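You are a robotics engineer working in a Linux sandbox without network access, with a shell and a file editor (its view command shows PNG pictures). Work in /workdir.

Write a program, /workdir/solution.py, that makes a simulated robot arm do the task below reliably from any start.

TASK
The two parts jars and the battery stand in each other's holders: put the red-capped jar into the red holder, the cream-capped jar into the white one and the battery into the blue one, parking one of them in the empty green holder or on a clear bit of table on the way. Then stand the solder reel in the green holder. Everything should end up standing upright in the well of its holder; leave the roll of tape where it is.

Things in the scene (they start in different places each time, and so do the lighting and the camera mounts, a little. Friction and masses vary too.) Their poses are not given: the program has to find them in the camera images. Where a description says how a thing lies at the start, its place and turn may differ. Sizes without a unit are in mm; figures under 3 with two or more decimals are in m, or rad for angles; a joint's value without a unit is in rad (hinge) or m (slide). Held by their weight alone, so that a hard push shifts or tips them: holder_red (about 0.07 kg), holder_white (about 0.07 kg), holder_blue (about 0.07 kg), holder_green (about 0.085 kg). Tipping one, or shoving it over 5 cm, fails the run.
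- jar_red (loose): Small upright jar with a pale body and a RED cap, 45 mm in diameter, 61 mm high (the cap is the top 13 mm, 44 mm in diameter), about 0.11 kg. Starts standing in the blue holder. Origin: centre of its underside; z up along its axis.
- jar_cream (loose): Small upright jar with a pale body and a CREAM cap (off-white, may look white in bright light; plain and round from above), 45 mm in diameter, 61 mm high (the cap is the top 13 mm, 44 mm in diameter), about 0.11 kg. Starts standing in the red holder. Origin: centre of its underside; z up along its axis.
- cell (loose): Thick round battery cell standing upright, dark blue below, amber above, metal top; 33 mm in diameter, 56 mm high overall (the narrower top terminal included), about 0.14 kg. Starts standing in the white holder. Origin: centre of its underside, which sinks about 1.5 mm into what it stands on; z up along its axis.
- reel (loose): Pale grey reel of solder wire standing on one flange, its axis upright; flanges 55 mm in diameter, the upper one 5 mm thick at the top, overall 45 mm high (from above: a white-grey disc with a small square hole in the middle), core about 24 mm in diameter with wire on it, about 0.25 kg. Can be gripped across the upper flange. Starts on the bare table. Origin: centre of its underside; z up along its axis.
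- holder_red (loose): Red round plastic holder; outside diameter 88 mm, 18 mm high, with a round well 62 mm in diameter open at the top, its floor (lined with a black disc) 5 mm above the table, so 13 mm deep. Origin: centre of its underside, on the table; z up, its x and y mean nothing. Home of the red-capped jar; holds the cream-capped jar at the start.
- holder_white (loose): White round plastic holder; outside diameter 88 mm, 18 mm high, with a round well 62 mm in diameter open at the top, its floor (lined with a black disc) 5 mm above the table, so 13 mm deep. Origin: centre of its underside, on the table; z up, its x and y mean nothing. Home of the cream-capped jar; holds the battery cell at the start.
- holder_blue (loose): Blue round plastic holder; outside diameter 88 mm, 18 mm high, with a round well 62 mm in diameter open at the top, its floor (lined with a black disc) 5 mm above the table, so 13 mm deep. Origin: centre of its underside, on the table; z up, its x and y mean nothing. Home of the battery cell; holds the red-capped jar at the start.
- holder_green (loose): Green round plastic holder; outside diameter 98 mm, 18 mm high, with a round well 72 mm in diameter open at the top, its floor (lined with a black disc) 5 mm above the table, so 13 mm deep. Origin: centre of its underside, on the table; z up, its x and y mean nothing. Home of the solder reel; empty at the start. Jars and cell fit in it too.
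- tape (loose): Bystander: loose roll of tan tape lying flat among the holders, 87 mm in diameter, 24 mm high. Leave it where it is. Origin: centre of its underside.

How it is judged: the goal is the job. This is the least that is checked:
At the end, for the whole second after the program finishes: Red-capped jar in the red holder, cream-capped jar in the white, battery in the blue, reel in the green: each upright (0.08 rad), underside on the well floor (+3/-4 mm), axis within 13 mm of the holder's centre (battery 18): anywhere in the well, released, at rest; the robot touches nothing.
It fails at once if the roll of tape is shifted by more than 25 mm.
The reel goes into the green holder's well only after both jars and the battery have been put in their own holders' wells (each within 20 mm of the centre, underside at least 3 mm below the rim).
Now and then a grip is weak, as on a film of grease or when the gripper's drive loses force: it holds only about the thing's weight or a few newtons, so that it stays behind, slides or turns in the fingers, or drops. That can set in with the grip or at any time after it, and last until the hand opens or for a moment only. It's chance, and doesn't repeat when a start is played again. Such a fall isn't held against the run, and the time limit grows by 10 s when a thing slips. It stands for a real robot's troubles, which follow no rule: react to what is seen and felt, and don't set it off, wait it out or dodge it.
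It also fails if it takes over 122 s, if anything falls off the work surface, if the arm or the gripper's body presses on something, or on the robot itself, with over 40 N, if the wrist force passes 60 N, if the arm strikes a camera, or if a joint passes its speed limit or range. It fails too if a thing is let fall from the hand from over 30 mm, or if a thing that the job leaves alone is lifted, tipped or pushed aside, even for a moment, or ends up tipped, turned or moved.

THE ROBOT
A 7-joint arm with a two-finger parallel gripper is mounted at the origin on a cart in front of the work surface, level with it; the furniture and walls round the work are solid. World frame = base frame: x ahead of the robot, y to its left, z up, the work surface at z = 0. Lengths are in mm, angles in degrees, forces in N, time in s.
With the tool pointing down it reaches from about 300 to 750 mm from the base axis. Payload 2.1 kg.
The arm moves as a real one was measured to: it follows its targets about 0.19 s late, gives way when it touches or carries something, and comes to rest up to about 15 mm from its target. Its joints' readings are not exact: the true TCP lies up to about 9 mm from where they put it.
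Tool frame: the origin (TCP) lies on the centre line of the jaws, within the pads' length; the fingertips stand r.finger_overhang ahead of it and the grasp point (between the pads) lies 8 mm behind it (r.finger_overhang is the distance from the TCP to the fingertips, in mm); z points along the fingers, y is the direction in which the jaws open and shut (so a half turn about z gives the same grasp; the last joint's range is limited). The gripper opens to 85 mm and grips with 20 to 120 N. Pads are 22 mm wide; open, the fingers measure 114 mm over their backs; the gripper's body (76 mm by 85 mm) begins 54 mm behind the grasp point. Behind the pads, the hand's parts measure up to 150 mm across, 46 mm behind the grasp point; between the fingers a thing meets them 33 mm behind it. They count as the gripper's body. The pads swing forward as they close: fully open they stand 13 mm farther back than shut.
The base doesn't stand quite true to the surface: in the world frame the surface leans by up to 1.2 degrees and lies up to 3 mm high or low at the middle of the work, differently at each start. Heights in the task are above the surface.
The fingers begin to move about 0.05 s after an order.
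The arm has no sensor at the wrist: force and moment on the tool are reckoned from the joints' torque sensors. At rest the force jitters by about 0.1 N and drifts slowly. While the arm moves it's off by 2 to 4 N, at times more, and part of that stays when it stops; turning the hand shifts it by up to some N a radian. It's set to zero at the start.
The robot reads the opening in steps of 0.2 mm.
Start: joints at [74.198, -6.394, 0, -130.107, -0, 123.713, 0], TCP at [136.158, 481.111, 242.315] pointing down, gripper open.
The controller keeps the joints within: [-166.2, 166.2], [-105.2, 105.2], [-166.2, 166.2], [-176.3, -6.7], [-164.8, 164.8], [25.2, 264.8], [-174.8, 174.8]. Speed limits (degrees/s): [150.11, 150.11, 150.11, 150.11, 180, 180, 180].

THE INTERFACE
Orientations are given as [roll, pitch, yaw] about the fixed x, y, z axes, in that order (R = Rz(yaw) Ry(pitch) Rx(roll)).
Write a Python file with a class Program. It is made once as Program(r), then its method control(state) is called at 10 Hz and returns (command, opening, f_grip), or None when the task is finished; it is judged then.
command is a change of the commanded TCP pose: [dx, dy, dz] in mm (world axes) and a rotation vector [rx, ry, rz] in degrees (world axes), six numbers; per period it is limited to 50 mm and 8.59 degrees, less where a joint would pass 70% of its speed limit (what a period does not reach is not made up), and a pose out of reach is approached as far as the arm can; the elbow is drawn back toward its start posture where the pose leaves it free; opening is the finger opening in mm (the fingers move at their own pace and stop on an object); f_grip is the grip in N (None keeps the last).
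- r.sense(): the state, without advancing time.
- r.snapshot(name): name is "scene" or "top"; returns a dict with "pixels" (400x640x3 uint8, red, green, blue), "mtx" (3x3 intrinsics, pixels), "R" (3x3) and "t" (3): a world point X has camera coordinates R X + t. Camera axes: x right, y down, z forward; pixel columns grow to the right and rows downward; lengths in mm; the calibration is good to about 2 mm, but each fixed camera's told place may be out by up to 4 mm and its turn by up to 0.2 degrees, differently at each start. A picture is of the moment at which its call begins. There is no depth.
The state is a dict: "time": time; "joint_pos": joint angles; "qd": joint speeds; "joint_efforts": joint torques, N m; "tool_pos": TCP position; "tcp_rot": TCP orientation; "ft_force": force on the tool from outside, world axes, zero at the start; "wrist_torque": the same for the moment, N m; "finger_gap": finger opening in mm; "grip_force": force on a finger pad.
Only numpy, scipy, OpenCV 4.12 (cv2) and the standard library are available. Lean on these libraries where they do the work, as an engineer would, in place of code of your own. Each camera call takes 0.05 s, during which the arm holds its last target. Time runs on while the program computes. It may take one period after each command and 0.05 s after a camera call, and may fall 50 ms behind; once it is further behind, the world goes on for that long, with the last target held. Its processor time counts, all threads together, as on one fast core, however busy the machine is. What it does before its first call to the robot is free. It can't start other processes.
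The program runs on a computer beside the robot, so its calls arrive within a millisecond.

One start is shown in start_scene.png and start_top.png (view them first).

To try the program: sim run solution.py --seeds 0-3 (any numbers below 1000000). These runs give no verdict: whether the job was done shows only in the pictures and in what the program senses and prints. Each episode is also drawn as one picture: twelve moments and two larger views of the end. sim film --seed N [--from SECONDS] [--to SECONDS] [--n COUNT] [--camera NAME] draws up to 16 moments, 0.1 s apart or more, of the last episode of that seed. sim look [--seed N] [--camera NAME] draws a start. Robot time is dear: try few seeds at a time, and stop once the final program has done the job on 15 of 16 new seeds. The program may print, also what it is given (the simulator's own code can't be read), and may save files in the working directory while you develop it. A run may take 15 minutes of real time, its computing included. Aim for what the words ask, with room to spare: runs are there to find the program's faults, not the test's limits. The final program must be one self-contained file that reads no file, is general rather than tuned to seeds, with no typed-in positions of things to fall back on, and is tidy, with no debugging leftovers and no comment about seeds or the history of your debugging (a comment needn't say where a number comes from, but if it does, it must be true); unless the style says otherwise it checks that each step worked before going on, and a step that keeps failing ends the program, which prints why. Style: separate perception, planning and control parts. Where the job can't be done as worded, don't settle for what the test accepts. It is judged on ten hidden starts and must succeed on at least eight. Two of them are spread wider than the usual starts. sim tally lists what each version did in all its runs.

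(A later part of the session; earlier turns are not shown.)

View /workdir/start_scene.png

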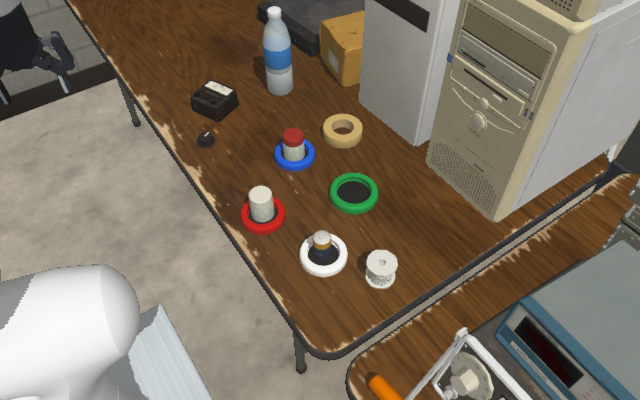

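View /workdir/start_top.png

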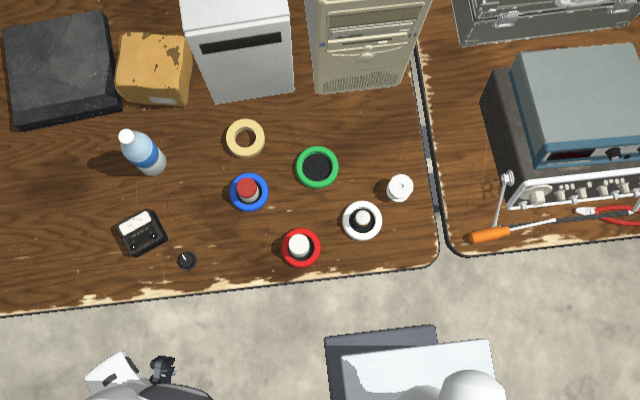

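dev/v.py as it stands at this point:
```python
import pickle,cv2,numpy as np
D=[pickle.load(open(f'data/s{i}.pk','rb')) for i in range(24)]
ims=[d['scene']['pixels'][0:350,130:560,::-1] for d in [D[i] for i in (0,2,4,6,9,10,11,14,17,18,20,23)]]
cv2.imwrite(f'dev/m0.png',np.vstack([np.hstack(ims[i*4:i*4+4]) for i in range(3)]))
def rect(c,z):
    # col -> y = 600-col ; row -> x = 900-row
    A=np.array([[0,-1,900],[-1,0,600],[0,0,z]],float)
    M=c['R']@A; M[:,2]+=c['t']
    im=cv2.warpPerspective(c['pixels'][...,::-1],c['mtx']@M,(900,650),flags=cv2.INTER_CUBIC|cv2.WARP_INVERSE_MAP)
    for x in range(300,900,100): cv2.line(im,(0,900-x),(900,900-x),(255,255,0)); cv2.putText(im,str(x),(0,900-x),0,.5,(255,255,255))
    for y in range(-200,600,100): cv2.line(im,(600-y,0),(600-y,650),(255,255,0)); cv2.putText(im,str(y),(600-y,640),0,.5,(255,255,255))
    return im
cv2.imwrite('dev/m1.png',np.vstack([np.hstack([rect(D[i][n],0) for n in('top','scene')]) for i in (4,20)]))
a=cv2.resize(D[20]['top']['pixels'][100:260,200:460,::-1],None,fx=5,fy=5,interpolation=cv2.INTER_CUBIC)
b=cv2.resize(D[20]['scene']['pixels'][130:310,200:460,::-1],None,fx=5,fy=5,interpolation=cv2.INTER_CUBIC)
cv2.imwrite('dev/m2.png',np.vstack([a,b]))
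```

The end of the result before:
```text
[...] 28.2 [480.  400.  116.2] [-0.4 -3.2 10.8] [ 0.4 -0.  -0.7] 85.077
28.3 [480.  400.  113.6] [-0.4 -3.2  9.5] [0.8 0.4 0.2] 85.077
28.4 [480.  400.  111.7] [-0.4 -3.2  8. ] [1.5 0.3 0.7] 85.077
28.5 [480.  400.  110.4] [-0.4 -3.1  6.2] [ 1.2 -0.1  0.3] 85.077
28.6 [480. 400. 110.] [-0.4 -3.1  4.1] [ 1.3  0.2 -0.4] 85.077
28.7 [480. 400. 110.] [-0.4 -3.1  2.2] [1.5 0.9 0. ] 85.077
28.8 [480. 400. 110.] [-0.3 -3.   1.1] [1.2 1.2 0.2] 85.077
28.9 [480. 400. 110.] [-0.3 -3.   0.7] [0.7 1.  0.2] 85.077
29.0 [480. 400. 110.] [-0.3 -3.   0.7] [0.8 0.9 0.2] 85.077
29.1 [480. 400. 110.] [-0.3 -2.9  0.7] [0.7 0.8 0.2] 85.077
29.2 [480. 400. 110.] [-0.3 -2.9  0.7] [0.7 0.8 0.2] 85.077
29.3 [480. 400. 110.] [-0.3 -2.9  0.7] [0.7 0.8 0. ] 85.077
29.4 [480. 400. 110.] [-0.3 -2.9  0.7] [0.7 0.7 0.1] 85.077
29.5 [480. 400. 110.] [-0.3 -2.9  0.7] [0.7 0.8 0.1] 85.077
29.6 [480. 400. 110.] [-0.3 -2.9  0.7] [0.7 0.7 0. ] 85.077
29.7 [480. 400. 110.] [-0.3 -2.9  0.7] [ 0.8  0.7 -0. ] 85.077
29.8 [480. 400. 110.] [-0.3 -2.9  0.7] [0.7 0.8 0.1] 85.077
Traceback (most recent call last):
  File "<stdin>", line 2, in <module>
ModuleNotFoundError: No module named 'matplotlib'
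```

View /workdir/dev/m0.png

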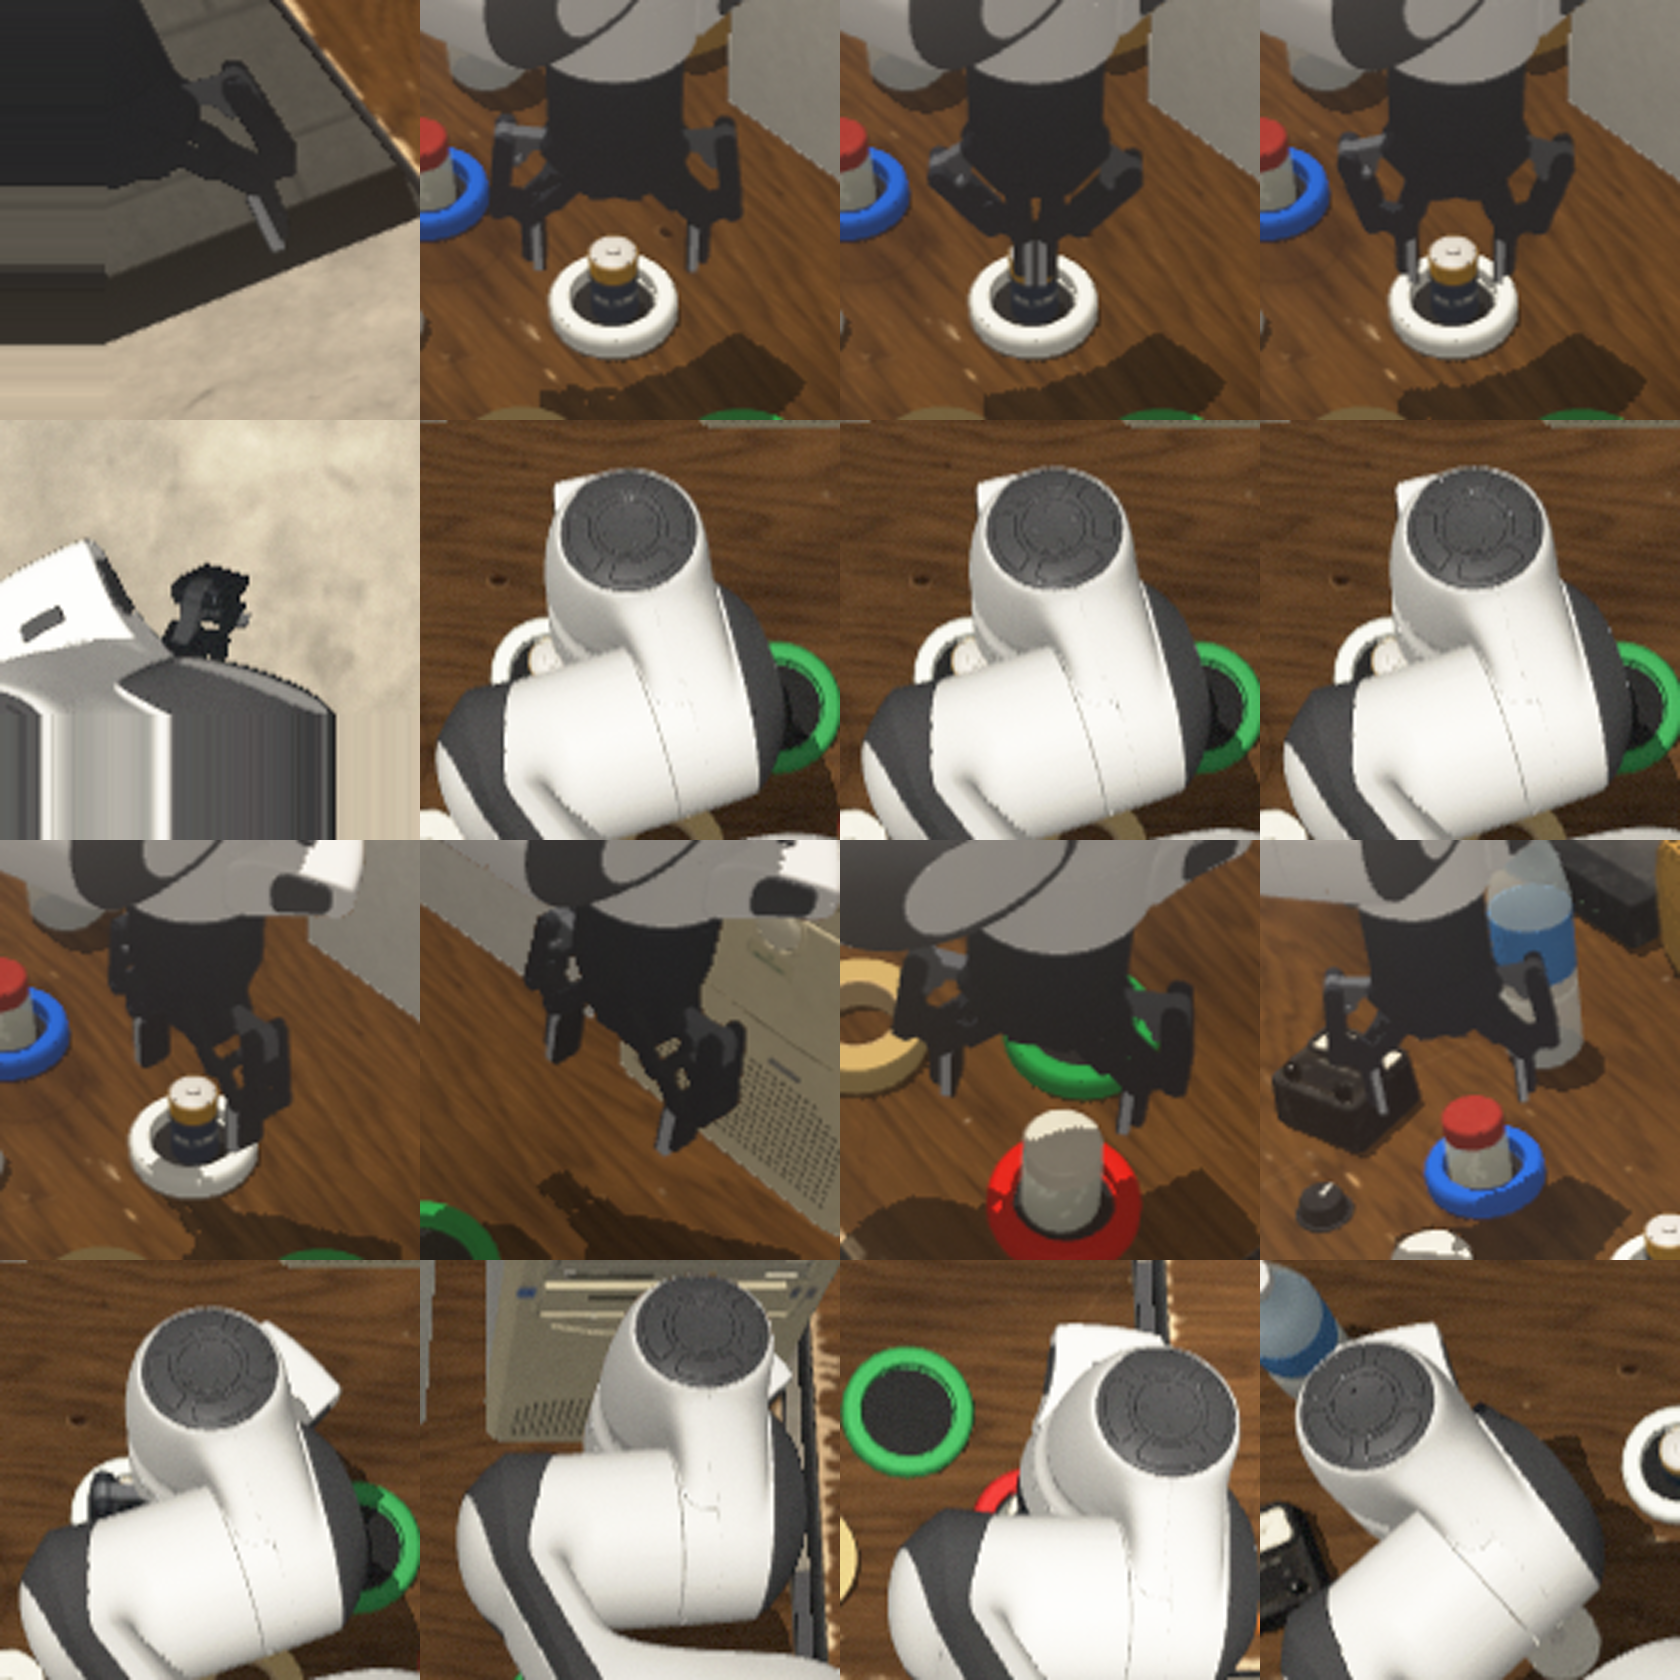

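```bash
cd /workdir; cat > dev/c.py <<'E'
import pickle,cv2,numpy as np
from scipy.spatial.transform import Rotation as Ro
np.set_printoptions(suppress=True,precision=1,linewidth=200)
log,sh=pickle.load(open('dev/exp1.pk','rb'))
def fk(q):
    a=[0,0,0,82.5,-82.5,0,88];d=[333,0,316,0,384,0,0];al=np.radians([0,-90,90,90,-90,90,90]);T=np.eye(4)
    for i in range(7):
        A=np.eye(4);A[:3,:3]=Ro.from_euler('XZ',[al[i],np.radians(q[i])]).as_matrix();A[:3,3]=[a[i],-np.sin(al[i])*d[i],np.cos(al[i])*d[i]];T=T@A
    return T
for s in sh:
    st=s['st'];T=fk(st['joint_pos']);print(st['joint_pos'],T[:3,:3].T@(st['tool_pos']-T[:3,3]),Ro.from_matrix(T[:3,:3].T@Ro.from_euler('xyz',st['tcp_rot'],degrees=True).as_matrix()).as_rotvec(degrees=True))
def ramp(x,a,b): return np.clip((x-a)/(b-a),0,1)
def maps(px):
    r,g,b=cv2.split(px.astype(np.float32)); hi=np.maximum(np.maximum(r,g),b)+5; lo=np.minimum(np.minimum(r,g),b)
    return dict(red=ramp((r-2*g+b)/hi,.25,.45)*ramp((r-b)/hi,.2,.4),green=ramp((g-np.maximum(r,b))/hi,.08,.3),blue=ramp((b-r)/hi,.25,.55)*ramp(b,50,90),
     pale=ramp(lo/hi,.55,.75)*ramp(lo,55,105),tan=ramp(g/hi,.68,.78)*ramp((g-b)/hi,.12,.22)*ramp(r/hi,.8,.9)*ramp(g,70,110),
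     amber=ramp((g-b)/hi,.36,.48)*ramp(r/hi,.8,.9),navy=ramp((b-r)/hi,.08,.28)*ramp(b,130,90),dark=ramp(lo/hi,.45,.7)*ramp(hi,140,110),
     wood=ramp((r-b)/hi,.25,.35)*ramp(g/hi,.76,.7)*ramp((r-2*g+b)/hi,.35,.25))
col=dict(red=(0,0,255),green=(0,255,0),blue=(255,80,0),pale=(255,255,255),tan=(0,255,255),amber=(0,140,255),navy=(255,0,255),dark=(120,120,0),wood=(20,40,70))
def vis(px):
    m=maps(px); return np.clip(sum(m[k][...,None]*np.array(col[k]) for k in m),0,255).astype(np.uint8)
D=[pickle.load(open(f'data/s{i}.pk','rb')) for i in (11,10,23)]+[sh[3]]
rows=[np.hstack([cv2.resize(vis(d[n]['pixels'])[70:330,110:500],None,fx=2,fy=2,interpolation=0) for n in('top','scene')]) for d in D]
cv2.imwrite('dev/m0.png',np.vstack(rows))
E
python3 dev/c.py
```

View /workdir/dev/m0.png

```text
[  74.2   -6.3    0.  -130.1   -0.   123.7    0. ] [  0.   -0.  269.4] [ 0.  0. -0.]
[  30.8   14.3   -9.7 -125.9    3.9  139.3  -34.2] [  0.   -0.  269.4] [0. 0. 0.]
[  27.5   14.3   -6.5 -125.8    3.3  139.3  -34.2] [  0.   -0.  269.4] [0. 0. 0.]
[  26.    14.3   -5.  -125.8    2.8  139.3  -34.2] [  0.   -0.  269.4] [0. 0. 0.]
[  27.1   14.3   -6.1 -125.8    2.8  139.3   18.7] [ -0.   -0.  269.4] [ 0. -0.  0.]
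[   7.6   26.    -3.3 -107.6    1.1  134.5    4.4] [  0.   -0.  269.4] [ 0. -0.  0.]
[   0.8   -4.2   -0.4 -151.1    0.9  145.7  -39.4] [  0.   -0.  269.4] [0. 0. 0.]
[  31.8   23.9    8.3 -111.5   -5.2  136.   -17. ] [  0.   -0.  269.4] [0. 0. 0.]
```

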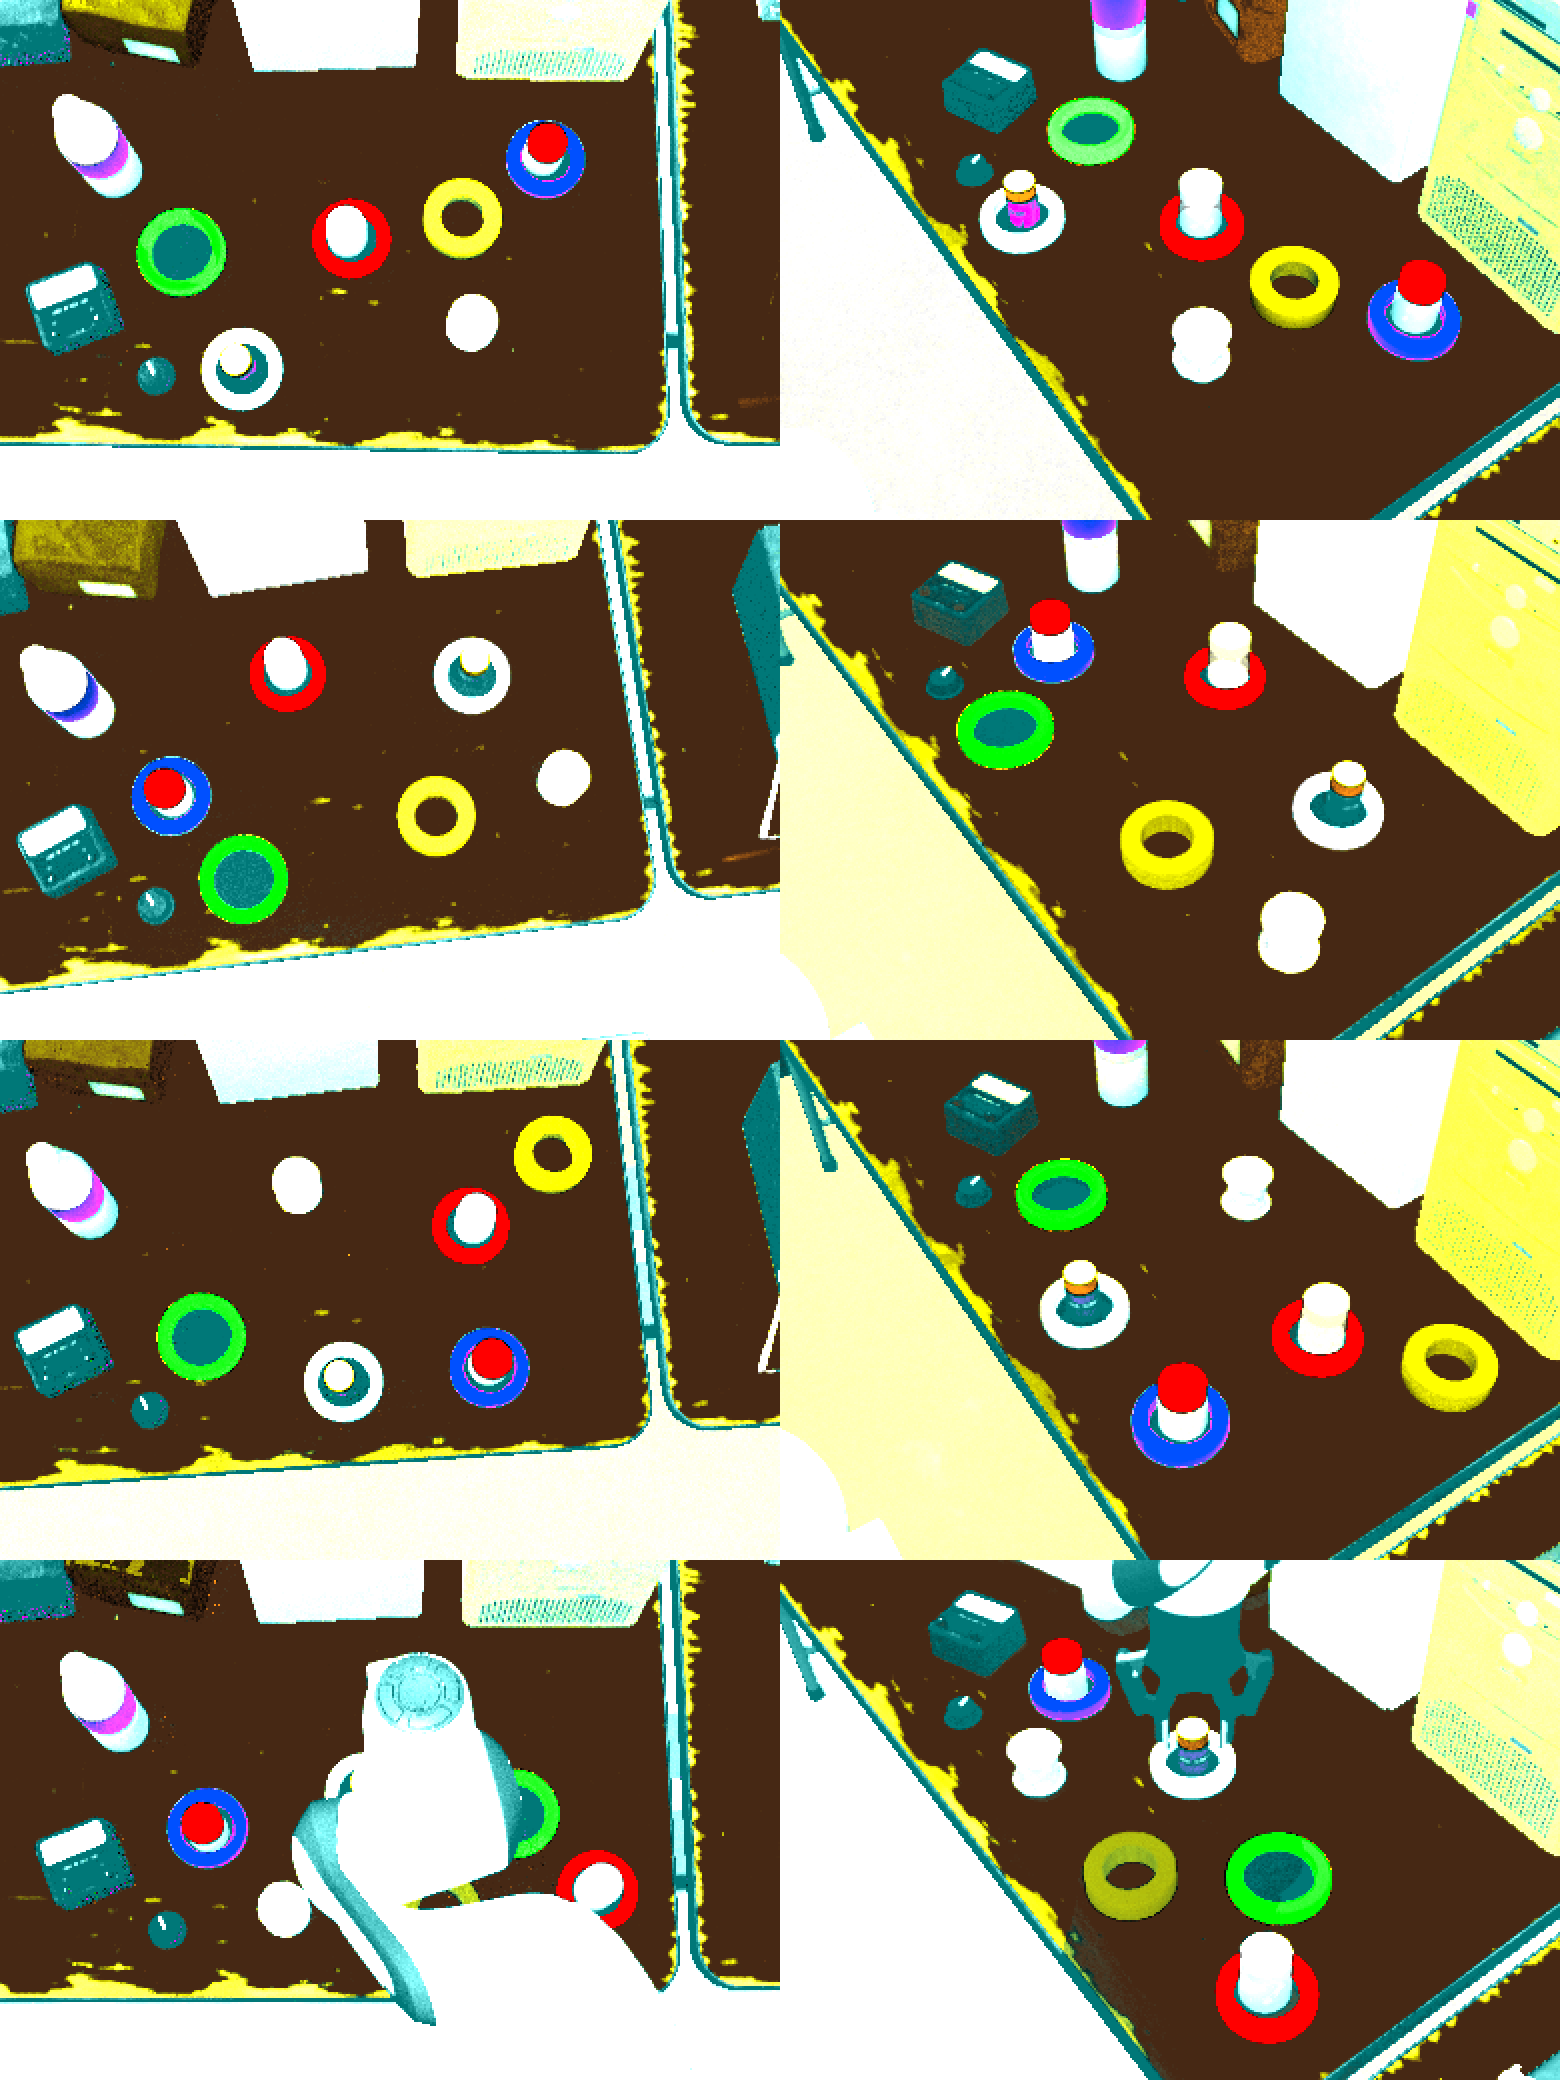

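```bash
cd /workdir; cat > dev/p1_head.py <<'E'
"""Sort two jars and a battery into their own holders, then stand the solder reel in the green one.

Perception fits the outlines of the known shapes to colour maps of the two cameras' pictures.
Planning chooses the next move, the hand's posture and a route.  Control servoes the arm and
runs the moves, checking each step by finger gap, force and sight.

Lengths are in mm, angles in degrees.  Positions are in the frame of the scene camera's told
calibration; the top camera and the arm's own readings are registered to it at the start.
"""
from collections import deque, namedtuple
from dataclasses import dataclass, field
from itertools import product

import cv2
import numpy as np
from scipy import ndimage, optimize
from scipy.spatial.transform import Rotation

cv2.setNumThreads(1)

UP = np.array([0.0, 0.0, 1.0])
AREA = np.array([[320.0, 820.0], [-220.0, 660.0]])      # x and y range that the cameras search

# ----------------------------------------------------------------------------------------------
# What is known beforehand: the things and the hand
# ----------------------------------------------------------------------------------------------

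RIM, FLOOR = 18.0, 5.0          # a holder's rim and well floor, above the table

# One cylinder of a shape.  An end that is not free adjoins another part.
Part = namedtuple("Part", "colour radius z0 z1 free0 free1")
Shape = namedtuple("Shape", "radius height bore parts")


def holder_shape(colour, radius, bore):
    return Shape(radius, RIM, bore, [Part(colour, radius, 0.5, RIM - 2, True, True)])


SHAPES = {
    "green holder": holder_shape("green", 49, 36),
    "blue holder": holder_shape("blue", 44, 31),
    "red holder": holder_shape("red", 44, 31),
    "white holder": holder_shape("pale", 44, 31),
    "tape": Shape(43.5, 24, 25, [Part("tan", 43.5, 0, 24, True, True)]),
    "red jar": Shape(22.5, 61, 0, [Part("pale", 22.5, 1, 48, True, False),
                                   Part("red", 22, 48, 61, False, True)]),
    "cream jar": Shape(22.5, 61, 0, [Part("pale", 22.5, 1, 60.5, True, True)]),
    "battery": Shape(16.5, 54.5, 0, [Part("dark", 16.5, 0, 35, True, False),
                                     Part("amber", 16.5, 35, 51, False, False),
                                     Part("pale", 16, 51, 52, False, True)]),
    "reel": Shape(27.5, 45, 0, [Part("pale", 27.5, 0, 4, True, False),
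                                Part("pale", 27.5, 40, 45, False, True)]),
}
HOME = {"red jar": "red holder", "cream jar": "white holder", "battery": "blue holder",
        "reel": "green holder"}
STARTS_IN = {"red jar": "blue holder", "cream jar": "red holder", "battery": "white holder"}
HOLDERS = tuple(HOME.values())

MAX_OPENING = 85.0
PAD_HALF_WIDTH, FINGER_THICKNESS = 11.0, 14.5


def pad_setback(gap):
    """How far the fingertips stand behind their shut position: they swing on a 57 mm link."""
    return 56.7 - np.sqrt(57.0 ** 2 - (gap / 2 - 6) ** 2)


def unit(v):
    return v / np.maximum(np.linalg.norm(v, axis=-1, keepdims=True), 1e-9)


def flat_distance(a, b):
    return np.linalg.norm((np.asarray(a)[..., :2] - np.asarray(b)[..., :2]), axis=-1)


def azimuth(v):
    return np.degrees(np.arctan2(v[1], v[0]))


def heading(angle):
    return np.array([np.cos(np.radians(angle)), np.sin(np.radians(angle)), 0.0])


class Failure(Exception):
    """The job cannot go on."""


class Mishap(Exception):
    """A move went wrong in a way that a fresh look and another try may mend."""


@dataclass
class Thing:
    name: str
    base: np.ndarray                                     # centre of the underside
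    axis: np.ndarray = field(default_factory=UP.copy)

    @property
    def shape(self):
        return SHAPES[self.name]

    @property
    def centre(self):
        return self.base + self.axis * self.shape.height / 2

    @property
    def lean(self):
        return np.degrees(np.arccos(np.clip(self.axis[2], -1, 1)))

    def moved(self, shift):
        return Thing(self.name, self.base + shift, self.axis)

    def contains(self, points):
        along = (points - self.base) @ self.axis
        radial = np.linalg.norm(points - self.base - along[..., None] * self.axis, axis=-1)
        return ((along > 0) & (along < self.shape.height + 1)
                & (radial < self.shape.radius + 1) & (radial > self.shape.bore - 1))


@dataclass
class Hand:
    """The gripper.  Its origin is the point where the fingertips meet when shut."""
    tip: np.ndarray
    rot: Rotation
    gap: float

    def contains(self, points):
        x, y, z = np.moveaxis(np.abs((points - self.tip) @ self.rot.as_matrix()), -1, 0)
        behind = (self.tip - points) @ self.rot.apply(UP)
        fingers = ((behind > -2) & (x < PAD_HALF_WIDTH + 3) & (y > self.gap / 2 - 2)
                   & (y < self.gap / 2 + FINGER_THICKNESS + 3))
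        knuckles = (behind > 36) & (x < 22) & (y < 78) & (y > self.gap / 2 - (behind - 34))
        body = (behind > 68) & (np.hypot(x, y) < 44)
        return fingers | knuckles | body


E
cat > dev/p2_perc.py <<'E'
# ----------------------------------------------------------------------------------------------
# Perception
# ----------------------------------------------------------------------------------------------

def ramp(x, zero, one):
    return np.clip((x - zero) / (one - zero), 0, 1)


# Membership of a pixel in each colour class, from its colour ratios and its brightness v.
COLOURS = {
    "red": lambda r, g, b, v: ramp(r - 2 * g + b, .25, .45) * ramp(r - b, .2, .4),
    "green": lambda r, g, b, v: ramp(g - np.maximum(r, b), .08, .3),
    "blue": lambda r, g, b, v: ramp(b - r, .25, .55) * ramp(v, 40, 70),
    "pale": lambda r, g, b, v: ramp(np.minimum(r, b), .52, .72) * ramp(v * b, 55, 105),
    "tan": lambda r, g, b, v: (ramp(g, .66, .76) * ramp(g - b, .1, .2) * ramp(r, .8, .9)
                               * ramp(v, 70, 110)),
    "amber": lambda r, g, b, v: ramp(g - b, .36, .48) * ramp(r, .8, .9),
    "dark": lambda r, g, b, v: ramp(b, .45, .7) * ramp(v, 140, 100),
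    "wood": lambda r, g, b, v: ramp(r - b, .22, .34) * ramp(g, .78, .7) * ramp(r - 2 * g + b, .38, .28),
}


class View:
    """One picture with its calibration; `shift` corrects the camera's told place."""

    def __init__(self, shot, shift=np.zeros(3)):
        self.eye = shift - shot["R"].T @ shot["t"]
        self.matrix = shot["mtx"] @ shot["R"]
        r, g, b = cv2.split(shot["pixels"].astype(np.float32))
        v = np.maximum(np.maximum(r, g), b) + 5
        self.channels = r / v, g / v, b / v, v
        self.maps = {}

    def project(self, points):
        p = (points - self.eye) @ self.matrix.T
        return p[..., :2] / p[..., 2:]

    def sample(self, colour, points):
        """Membership in a colour class where the points appear; zero outside the picture."""
        if colour not in self.maps:
            self.maps[colour] = cv2.GaussianBlur(COLOURS[colour](*self.channels), (0, 0), 0.8)
        pixels = self.project(points).astype(np.float32)
        values = cv2.remap(self.maps[colour], pixels.reshape(-1, pixels.shape[-2], 2), None,
                           cv2.INTER_LINEAR)
        return values.reshape(points.shape[:-1])

    def hidden(self, points, solids):
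        """Which points lie behind any of the solids."""
        rays = points[:, None] + unit(self.eye - points)[:, None] * np.arange(2, 150, 3.0)[:, None]
        blocked = np.zeros(len(points), bool)
        for solid in solids:
            blocked |= solid.contains(rays).any(axis=1)
        return blocked


# A stretch of outline: points, outward normals, and the colour that lies inside it.
Edge = namedtuple("Edge", "colour points normals")
EDGE_PROBE = 2.5                # the colour is compared this far inside and outside an edge
EDGE_SPACING = 5.0


def outline(thing, view, solids=()):
    """The edges of a thing that the camera should see."""
    axis = thing.axis
    sight = unit(view.eye - thing.centre)
    side = unit(np.cross(axis, sight))
    front = np.cross(side, axis)
    edges = []
    for part in thing.shape.parts:
        points, normals = [], []
        angle = np.linspace(-1.45, 1.45, int(np.pi * part.radius / EDGE_SPACING))[:, None]
        for z, free, sign in ((part.z0, part.free0, -1), (part.z1, part.free1, 1)):
            face_seen = sign * (axis @ sight) > 0
            if thing.name == "reel" and not free:
                continue
            half = -front if free and face_seen else front
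            radial = np.cos(angle) * half + np.sin(angle) * side
            normal = unit(np.cross(np.cross(axis, radial), sight))
            points.append(thing.base + z * axis + part.radius * radial)
            normals.append(normal * np.sign(sign * normal @ axis)[:, None])
        count = int((part.z1 - part.z0) * np.linalg.norm(np.cross(axis, sight)) / EDGE_SPACING)
        z = np.linspace(part.z0, part.z1, count + 2)[1:-1, None]
        for sign in (-1, 1):
            points.append(thing.base + z * axis + sign * part.radius * side)
            normals.append(np.tile(sign * side, (count, 1)))
        points, normals = np.vstack(points), np.vstack(normals)
        seen = ~view.hidden(points, solids) if solids else np.ones(len(points), bool)
        if seen.any():
            edges.append(Edge(part.colour, points[seen], normals[seen]))
    return edges


def contrast(view, edges, shifts):
    """For each shift of the edges, how much more of their colour lies inside than outside (0..1)."""
    total = np.zeros(len(shifts))
    for colour, points, normals in edges:
        for sign in (1, -1):
            probes = points - sign * EDGE_PROBE * normals + shifts[:, None]
            total += sign * view.sample(colour, probes).sum(axis=1)
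    return total / max(sum(len(edge.points) for edge in edges), 12)


def best_shift(sightings, directions, reach, step=2.0):
    """Search along the directions for the shift that best fits (view, edges) pairs; with its score."""
    shift = np.zeros(3)
    offsets = [np.arange(-r, r + step / 2, step) for r in np.broadcast_to(reach, len(directions))]
    for _ in range(3):
        shifts = shift + np.array(list(product(*offsets))) @ np.array(directions)
        scores = np.mean([contrast(view, edges, shifts) for view, edges in sightings], axis=0)
        shift = shifts[scores.argmax()]
        step /= 3
        offsets = [np.arange(-2, 3) * step] * len(directions)
    return shift, scores.max()


LEVEL = np.eye(3)[:2]


def refit(thing, views, reach, solids=(), directions=LEVEL):
    """Slide a thing to where it fits the views best; returns it and its score."""
    for r in (reach, 2.0):
        shift, score = best_shift([(v, outline(thing, v, solids)) for v in views], directions, r)
        thing = thing.moved(shift)
    return thing, score


def area_grid(step):
    x, y = (np.arange(low, high, step) for low, high in AREA)
    return np.stack(np.meshgrid(x, y, [0.0], indexing="ij"), axis=-1)[:, :, 0]


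def candidates(name, view, taken, count=4, step=2.5):
    """Likely places of an upright thing: where its top face shows in the top camera's picture."""
    shape = SHAPES[name]
    grid = area_grid(step)
    picture = view.sample(shape.parts[-1].colour, grid + shape.height * UP)
    span = np.arange(-24, 25) * step
    radius = np.hypot(*np.meshgrid(span, span))
    face = (radius < shape.radius) & (radius >= shape.bore)
    around = (radius < shape.radius + 10) & ~face
    match = cv2.filter2D(picture, -1, face / face.sum() - around / around.sum())
    for thing in taken:
        match[flat_distance(grid, thing.base) < thing.shape.radius + shape.radius - 15] = -1
    for _ in range(count):
        place = grid[np.unravel_index(match.argmax(), match.shape)]
        match[flat_distance(grid, place) < shape.radius] = -1
        yield Thing(name, place.copy())


def find_upright(name, top, scene, taken):
    """Find a thing standing on the table; returns it as each camera places it at z = 0."""
    best, best_score = None, 0.3
    for guess in candidates(name, top, taken):
        from_top, score_top = refit(guess, [top], 6)
        from_scene, score_scene = refit(from_top, [scene], 18, taken)
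        score = np.sqrt(max(score_top, 0) * max(score_scene, 0))
        if name in HOLDERS:
            score *= 1 - top.sample("wood", from_top.base[None] + FLOOR * UP)[0]
        if score > best_score:
            best, best_score = (from_top, from_scene), score
    if best is None:
        raise Failure(f"cannot find the {name} in the pictures")
    return best


def register(pairs, top, scene):
    """From things seen by both cameras: the table's plane and the top camera's shift."""
    middle = np.mean([a.base for a, _ in pairs], axis=0)

    def height(p, point):
        return p[0] + p[1:3] @ (point - middle)[:2]

    def on_table(p, point, view):
        ray = (view.eye - point) / view.eye[2]
        return point + ray * height(p, point + ray * height(p, point))

    def residuals(p):
        gaps = [(on_table(p, a.base, top) - on_table(p, b.base, scene))[:2] + p[3:] for a, b in pairs]
        return np.r_[np.ravel(gaps) / 0.7, p / [3, .015, .015, 4, 4]]

    p = optimize.least_squares(residuals, np.zeros(5), loss="soft_l1").x
    plane = np.r_[p[1:3], height(p, np.zeros(3))]
    return plane, np.r_[p[3:], 0.0]


class Clutter:
    """Distances to whatever else stands on the table, from the cameras' silhouettes of it."""
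    STEP, CEILING = 7.0, 380.0

    def __init__(self, top, scene, table, things):
        grid = area_grid(self.STEP)
        grid[..., 2] = table(grid)
        self.origin = np.r_[AREA[:, 0], 0.0]
        free = (top.sample("wood", grid) > .5) | (scene.sample("wood", grid) > .5)
        for thing in things:
            slant = (thing.base - top.eye) * thing.shape.height / top.eye[2]
            for share in (0, .6, 1.2):
                free |= flat_distance(grid, thing.base + share * slant) < thing.shape.radius + 8
        footprint = ndimage.binary_opening(~free)
        columns = grid[footprint][:, None] + np.arange(0, self.CEILING, self.STEP)[:, None] * UP
        solid = (top.sample("wood", columns) < .5) & (scene.sample("wood", columns) < .5)
        voxels = np.zeros(footprint.shape + solid.shape[1:], bool)
        voxels[footprint] = np.logical_and.accumulate(solid, axis=1)
        self.field = ndimage.distance_transform_edt(~voxels) * self.STEP - self.STEP / 2

    def distance(self, points):
        index = np.moveaxis((points - self.origin) / self.STEP, -1, 0)
        return ndimage.map_coordinates(self.field, index, order=1, mode="nearest")


class World:
    """Where everything is, as last seen."""

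    def __init__(self, robot):
        self.robot = robot
        self.top_shift = np.zeros(3)
        shots = robot.snapshot("top"), robot.snapshot("scene")
        top, scene = View(shots[0]), View(shots[1])
        pairs = []
        for name in (*HOLDERS, "tape", "reel"):
            pairs.append(find_upright(name, top, scene, [a for a, _ in pairs]))
        self.plane, self.top_shift = register(pairs, top, scene)
        self.scene_eye = scene.eye
        views = View(shots[0], self.top_shift), scene
        self.things = {}
        for thing, _ in pairs:
            guess = Thing(thing.name, self.on_table(thing.base + self.top_shift))
            self.things[thing.name] = refit(guess, views, 6)[0]
        for name, holder in STARTS_IN.items():
            guess = Thing(name, self.things[holder].base + FLOOR * UP)
            self.things[name], score = refit(guess, views, 16, self.others(name))
            if score < .2:
                raise Failure(f"cannot find the {name} in the {holder}")
        self.clutter = Clutter(*views, self.table, self.things.values())

    def table(self, points):
        return np.asarray(points)[..., :2] @ self.plane[:2] + self.plane[2]

    def on_table(self, point):
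        return np.r_[point[:2], self.table(point)]

    def others(self, name):
        return [thing for thing in self.things.values() if thing.name != name]

    def scene_view(self):
        return View(self.robot.snapshot("scene"))

E
cat > dev/t1.py <<'E'
import sys,pickle,time,cv2,numpy as np
np.set_printoptions(suppress=True,precision=1,linewidth=220)
exec(open('dev/p1_head.py').read()+open('dev/p2_perc.py').read())
class R:
    def __init__(s,d): s.d=d
    def snapshot(s,n): return s.d[n]
def overlay(shot,view,things,solids,k=3):
    im=cv2.resize(shot['pixels'][...,::-1],None,fx=k,fy=k,interpolation=cv2.INTER_CUBIC)
    for t in things:
        for e in outline(t,view,[s for s in solids if s is not t]):
            for u in view.project(e.points): cv2.circle(im,tuple(np.round((u+.5)*k-.5).astype(int)),1,(255,0,255),-1)
    return im
if __name__=='__main__':
  dz={}
  for i in range(24):
    d=pickle.load(open(f'data/s{i}.pk','rb')); t0=time.process_time(); w=World(R(d)); T=time.process_time()-t0
    vs=View(d['top'],w.top_shift),View(d['scene'])
    o=[]
    for n,t in w.things.items():
        f,s=refit(t,vs,4,w.others(n),np.eye(3)); o.append(f'{n[:7]} {s:.2f} {f.base[2]-t.base[2]:+.1f}'); dz.setdefault(n,[]).append(f.base[2]-t.base[2])
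    print(i,f'{T:.2f}',np.degrees(w.plane[:2]),round(w.table([520,200]),1),w.top_shift[:2],' '.join(o),np.array([flat_distance(w.things[a].base,w.things[b].base) for a,b in STARTS_IN.items()]))
    if i==4:
        ts=list(w.things.values())
        cv2.imwrite('dev/m0.png',np.vstack([overlay(d[n],v,ts,ts)[250:850,450:1450] for n,v in zip(('top','scene'),vs)]))
        h=(w.clutter.field<0).sum(2)*7.; cv2.imwrite('dev/m1.png',cv2.applyColorMap(cv2.resize(np.uint8(h[::-1,::-1]/1.6),None,fx=7,fy=7,interpolation=0),cv2.COLORMAP_TURBO))
  for n in dz: print(n,np.mean(dz[n]).round(2),np.std(dz[n]).round(2))
E
OMP_NUM_THREADS=1 OPENBLAS_NUM_THREADS=1 python3 dev/t1.py
```

View /workdir/dev/m0.png

View /workdir/dev/m1.png

```text
0 0.41 [-0.4  1.3] 1.2 [-2.8  2.7] red hol 0.83 -1.1 white h 0.79 +0.0 blue ho 0.73 -0.7 green h 0.79 -0.7 tape 0.76 +0.9 reel 0.79 -0.4 red jar 0.65 -2.9 cream j 0.79 -1.3 battery 0.30 +3.1 [5.6 4.  1.6]
1 0.40 [-0.7 -0.1] 0.3 [ 4.4 -4.8] red hol 0.79 -0.4 white h 0.75 -0.9 blue ho 0.71 -0.7 green h 0.75 -1.1 tape 0.78 +1.3 reel 0.80 -0.4 red jar 0.63 -3.1 cream j 0.74 -2.7 battery 0.33 +2.0 [4.4 4.8 5.8]
2 0.39 [0.  0.6] 0.1 [-5.8  2.4] red hol 0.77 -0.9 white h 0.78 -1.1 blue ho 0.73 -1.1 green h 0.76 +0.2 tape 0.82 +0.4 reel 0.79 -0.7 red jar 0.63 -2.9 cream j 0.70 -2.7 battery 0.33 +2.4 [5.1 5.1 1.1]
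3 0.37 [ 1.2 -0.1] -1.2 [-0.6  2. ] red hol 0.78 -1.1 white h 0.77 -0.2 blue ho 0.69 -0.4 green h 0.76 -1.3 tape 0.77 +0.7 reel 0.77 -1.1 red jar 0.63 -2.2 cream j 0.68 -1.8 battery 0.33 +2.7 [6.5 4.5 3.4]
4 0.39 [-0.3 -0.1] 6.7 [ 1.2 -1.5] red hol 0.75 -0.7 white h 0.77 -0.2 blue ho 0.65 -0.2 green h 0.71 -2.0 tape 0.80 +0.4 reel 0.76 +0.0 red jar 0.61 -2.9 cream j 0.72 -3.1 battery 0.30 +2.2 [3.5 4.9 2.2]
5 0.38 [0.7 0.8] 1.5 [ 1.8 -0.6] red hol 0.77 -0.9 white h 0.73 -1.1 blue ho 0.67 +0.0 green h 0.76 -2.7 tape 0.77 -0.2 reel 0.78 +0.0 red jar 0.62 -2.9 cream j 0.67 -1.1 battery 0.33 +1.3 [6.5 4.  4.1]
6 0.40 [-0.5  0.2] 1.4 [1.4 4.2] red hol 0.77 +0.2 white h 0.80 -0.2 blue ho 0.71 -0.9 green h 0.76 -0.7 tape 0.77 -0.4 reel 0.77 +0.0 red jar 0.64 -2.0 cream j 0.72 -1.3 battery 0.27 +3.3 [1.8 4.3 5.7]
7 0.38 [0. 1.] -0.5 [-3.2  0.7] red hol 0.80 -1.6 white h 0.77 -0.7 blue ho 0.73 -0.9 green h 0.77 -0.4 tape 0.77 +1.1 reel 0.81 +0.0 red jar 0.61 -3.3 cream j 0.71 -2.0 battery 0.30 +2.0 [2.9 5.2 5.4]
8 0.38 [-0.3 -0.3] 0.4 [4.5 1.7] red hol 0.77 -0.4 white h 0.75 -1.3 blue ho 0.67 -1.1 green h 0.74 -1.6 tape 0.74 -0.4 reel 0.75 +0.0 red jar 0.65 -2.2 cream j 0.67 -2.9 battery 0.33 +2.7 [0.8 4.5 1.6]
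9 0.38 [-0.4  0.1] 1.3 [-6.5  2.2] red hol 0.78 -0.2 white h 0.70 -0.4 blue ho 0.70 -0.4 green h 0.79 -0.9 tape 0.69 -0.2 reel 0.81 +0.2 red jar 0.59 -2.4 cream j 0.63 -2.0 battery 0.33 +2.2 [4.8 1.1 7.2]
10 0.39 [-0.6  0.7] 4.5 [1.8 1. ] red hol 0.71 -0.9 white h 0.77 -1.1 blue ho 0.67 -0.2 green h 0.74 -0.9 tape 0.79 +0.7 reel 0.81 -0.2 red jar 0.64 -2.2 cream j 0.71 -2.7 battery 0.30 +3.1 [3.3 4.1 7.1]
11 0.37 [ 0.2 -0.5] -0.7 [ 0.3 -1.4] red hol 0.77 -0.9 white h 0.76 -0.4 blue ho 0.71 -0.9 green h 0.74 -0.9 tape 0.78 +0.9 reel 0.79 -0.4 red jar 0.61 -1.1 cream j 0.66 -0.7 battery 0.33 +4.0 [4.4 5.  4.6]
12 0.37 [ 1.2 -0.8] -0.4 [ 0.9 -2.4] red hol 0.70 -0.2 white h 0.77 -1.6 blue ho 0.60 -1.3 green h 0.76 -2.0 tape 0.70 +0.7 reel 0.80 +0.0 red jar 0.59 -2.2 cream j 0.66 -1.8 battery 0.39 +1.8 [2.4 3.  6.3]
13 0.39 [-0.4  0.4] 0.1 [-2.6  1.8] red hol 0.81 -0.4 white h 0.78 +0.2 blue ho 0.73 -0.7 green h 0.76 -1.6 tape 0.67 +0.7 reel 0.78 +0.0 red jar 0.63 -2.0 cream j 0.76 -1.3 battery 0.34 +3.8 [4.7 2.5 3.1]
14 0.37 [ 0.5 -0. ] 0.8 [ 1.4 -1. ] red hol 0.77 -0.2 white h 0.80 -0.4 blue ho 0.63 -0.9 green h 0.79 -1.1 tape 0.80 +0.2 reel 0.80 +0.7 red jar 0.66 -2.4 cream j 0.76 -2.0 battery 0.32 +2.2 [4.8 6.  3.8]
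15 0.38 [0.4 1. ] -1.3 [ 0.9 -4.7] red hol 0.76 -1.1 white h 0.75 -0.4 blue ho 0.66 -0.7 green h 0.75 -0.9 tape 0.74 +0.2 reel 0.81 -0.2 red jar 0.62 -2.7 cream j 0.71 -2.2 battery 0.34 +2.0 [0.9 4.7 3.1]
16 0.37 [-0.3 -0.1] 1.0 [4.4 7. ] red hol 0.77 -0.2 white h 0.74 -0.4 blue ho 0.74 +0.0 green h 0.76 -1.3 tape 0.70 -0.2 reel 0.78 -0.9 red jar 0.61 -2.0 cream j 0.65 -1.6 battery 0.38 +2.2 [2.  2.5 5.8]
17 0.35 [-0.2  0.6] 2.7 [3.6 0.1] red hol 0.77 -0.9 white h 0.73 -0.2 blue ho 0.69 -2.2 green h 0.77 -1.1 tape 0.77 -0.4 reel 0.76 +0.2 red jar 0.62 -3.8 cream j 0.61 -2.7 battery 0.35 +2.9 [5.  4.9 2.2]
18 0.36 [0.5 0.5] 0.9 [ 1.4 -5.3] red hol 0.78 -1.1 white h 0.76 -0.9 blue ho 0.71 -0.9 green h 0.74 -0.4 tape 0.79 -0.2 reel 0.80 -1.1 red jar 0.65 -3.1 cream j 0.76 -2.9 battery 0.32 +2.4 [2.2 5.6 4.2]
19 0.37 [0.5 0.6] -2.1 [-5.9 -4.2] red hol 0.74 -1.3 white h 0.74 -0.7 blue ho 0.70 -0.9 green h 0.75 -1.8 tape 0.75 +1.1 reel 0.79 +0.0 red jar 0.62 -3.3 cream j 0.65 -1.1 battery 0.33 +1.6 [5.1 4.2 2.5]
20 0.37 [ 0.7 -0.4] 0.4 [1.4 3.5] red hol 0.81 -0.2 white h 0.78 -0.2 blue ho 0.76 -0.4 green h 0.78 -0.9 tape 0.74 +0.7 reel 0.81 +1.3 red jar 0.66 -0.4 cream j 0.77 -1.1 battery 0.34 +3.1 [3.8 2.7 1. ]
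21 0.36 [-0.6 -0. ] 1.6 [-0.2  1.8] red hol 0.76 -1.1 white h 0.71 -0.2 blue ho 0.71 -0.2 green h 0.78 -2.0 tape 0.76 +1.8 reel 0.78 +0.4 red jar 0.59 -1.8 cream j 0.61 -2.0 battery 0.32 +2.7 [1.4 3.8 4.2]
22 0.36 [-0.8 -0.3] -1.5 [-3.5  1.5] red hol 0.77 +0.0 white h 0.78 -0.2 blue ho 0.66 -1.1 green h 0.73 -1.1 tape 0.76 -0.9 reel 0.77 -0.4 red jar 0.63 -3.1 cream j 0.74 -2.4 battery 0.29 +2.9 [3.2 3.8 3.3]
23 0.38 [ 0.7 -0.4] 1.7 [-1.6  4.4] red hol 0.78 -1.3 white h 0.77 -1.1 blue ho 0.77 -0.9 green h 0.76 -0.4 tape 0.79 +0.2 reel 0.76 -0.2 red jar 0.65 -1.6 cream j 0.72 -2.7 battery 0.35 +3.8 [2.2 3.2 4.5]
red holder -0.71 0.47
white holder -0.58 0.45
blue holder -0.74 0.47
green holder -1.15 0.63
tape 0.37 0.65
reel -0.14 0.53
red jar -2.44 0.75
cream jar -2.0 0.68
battery 2.6 0.69
```

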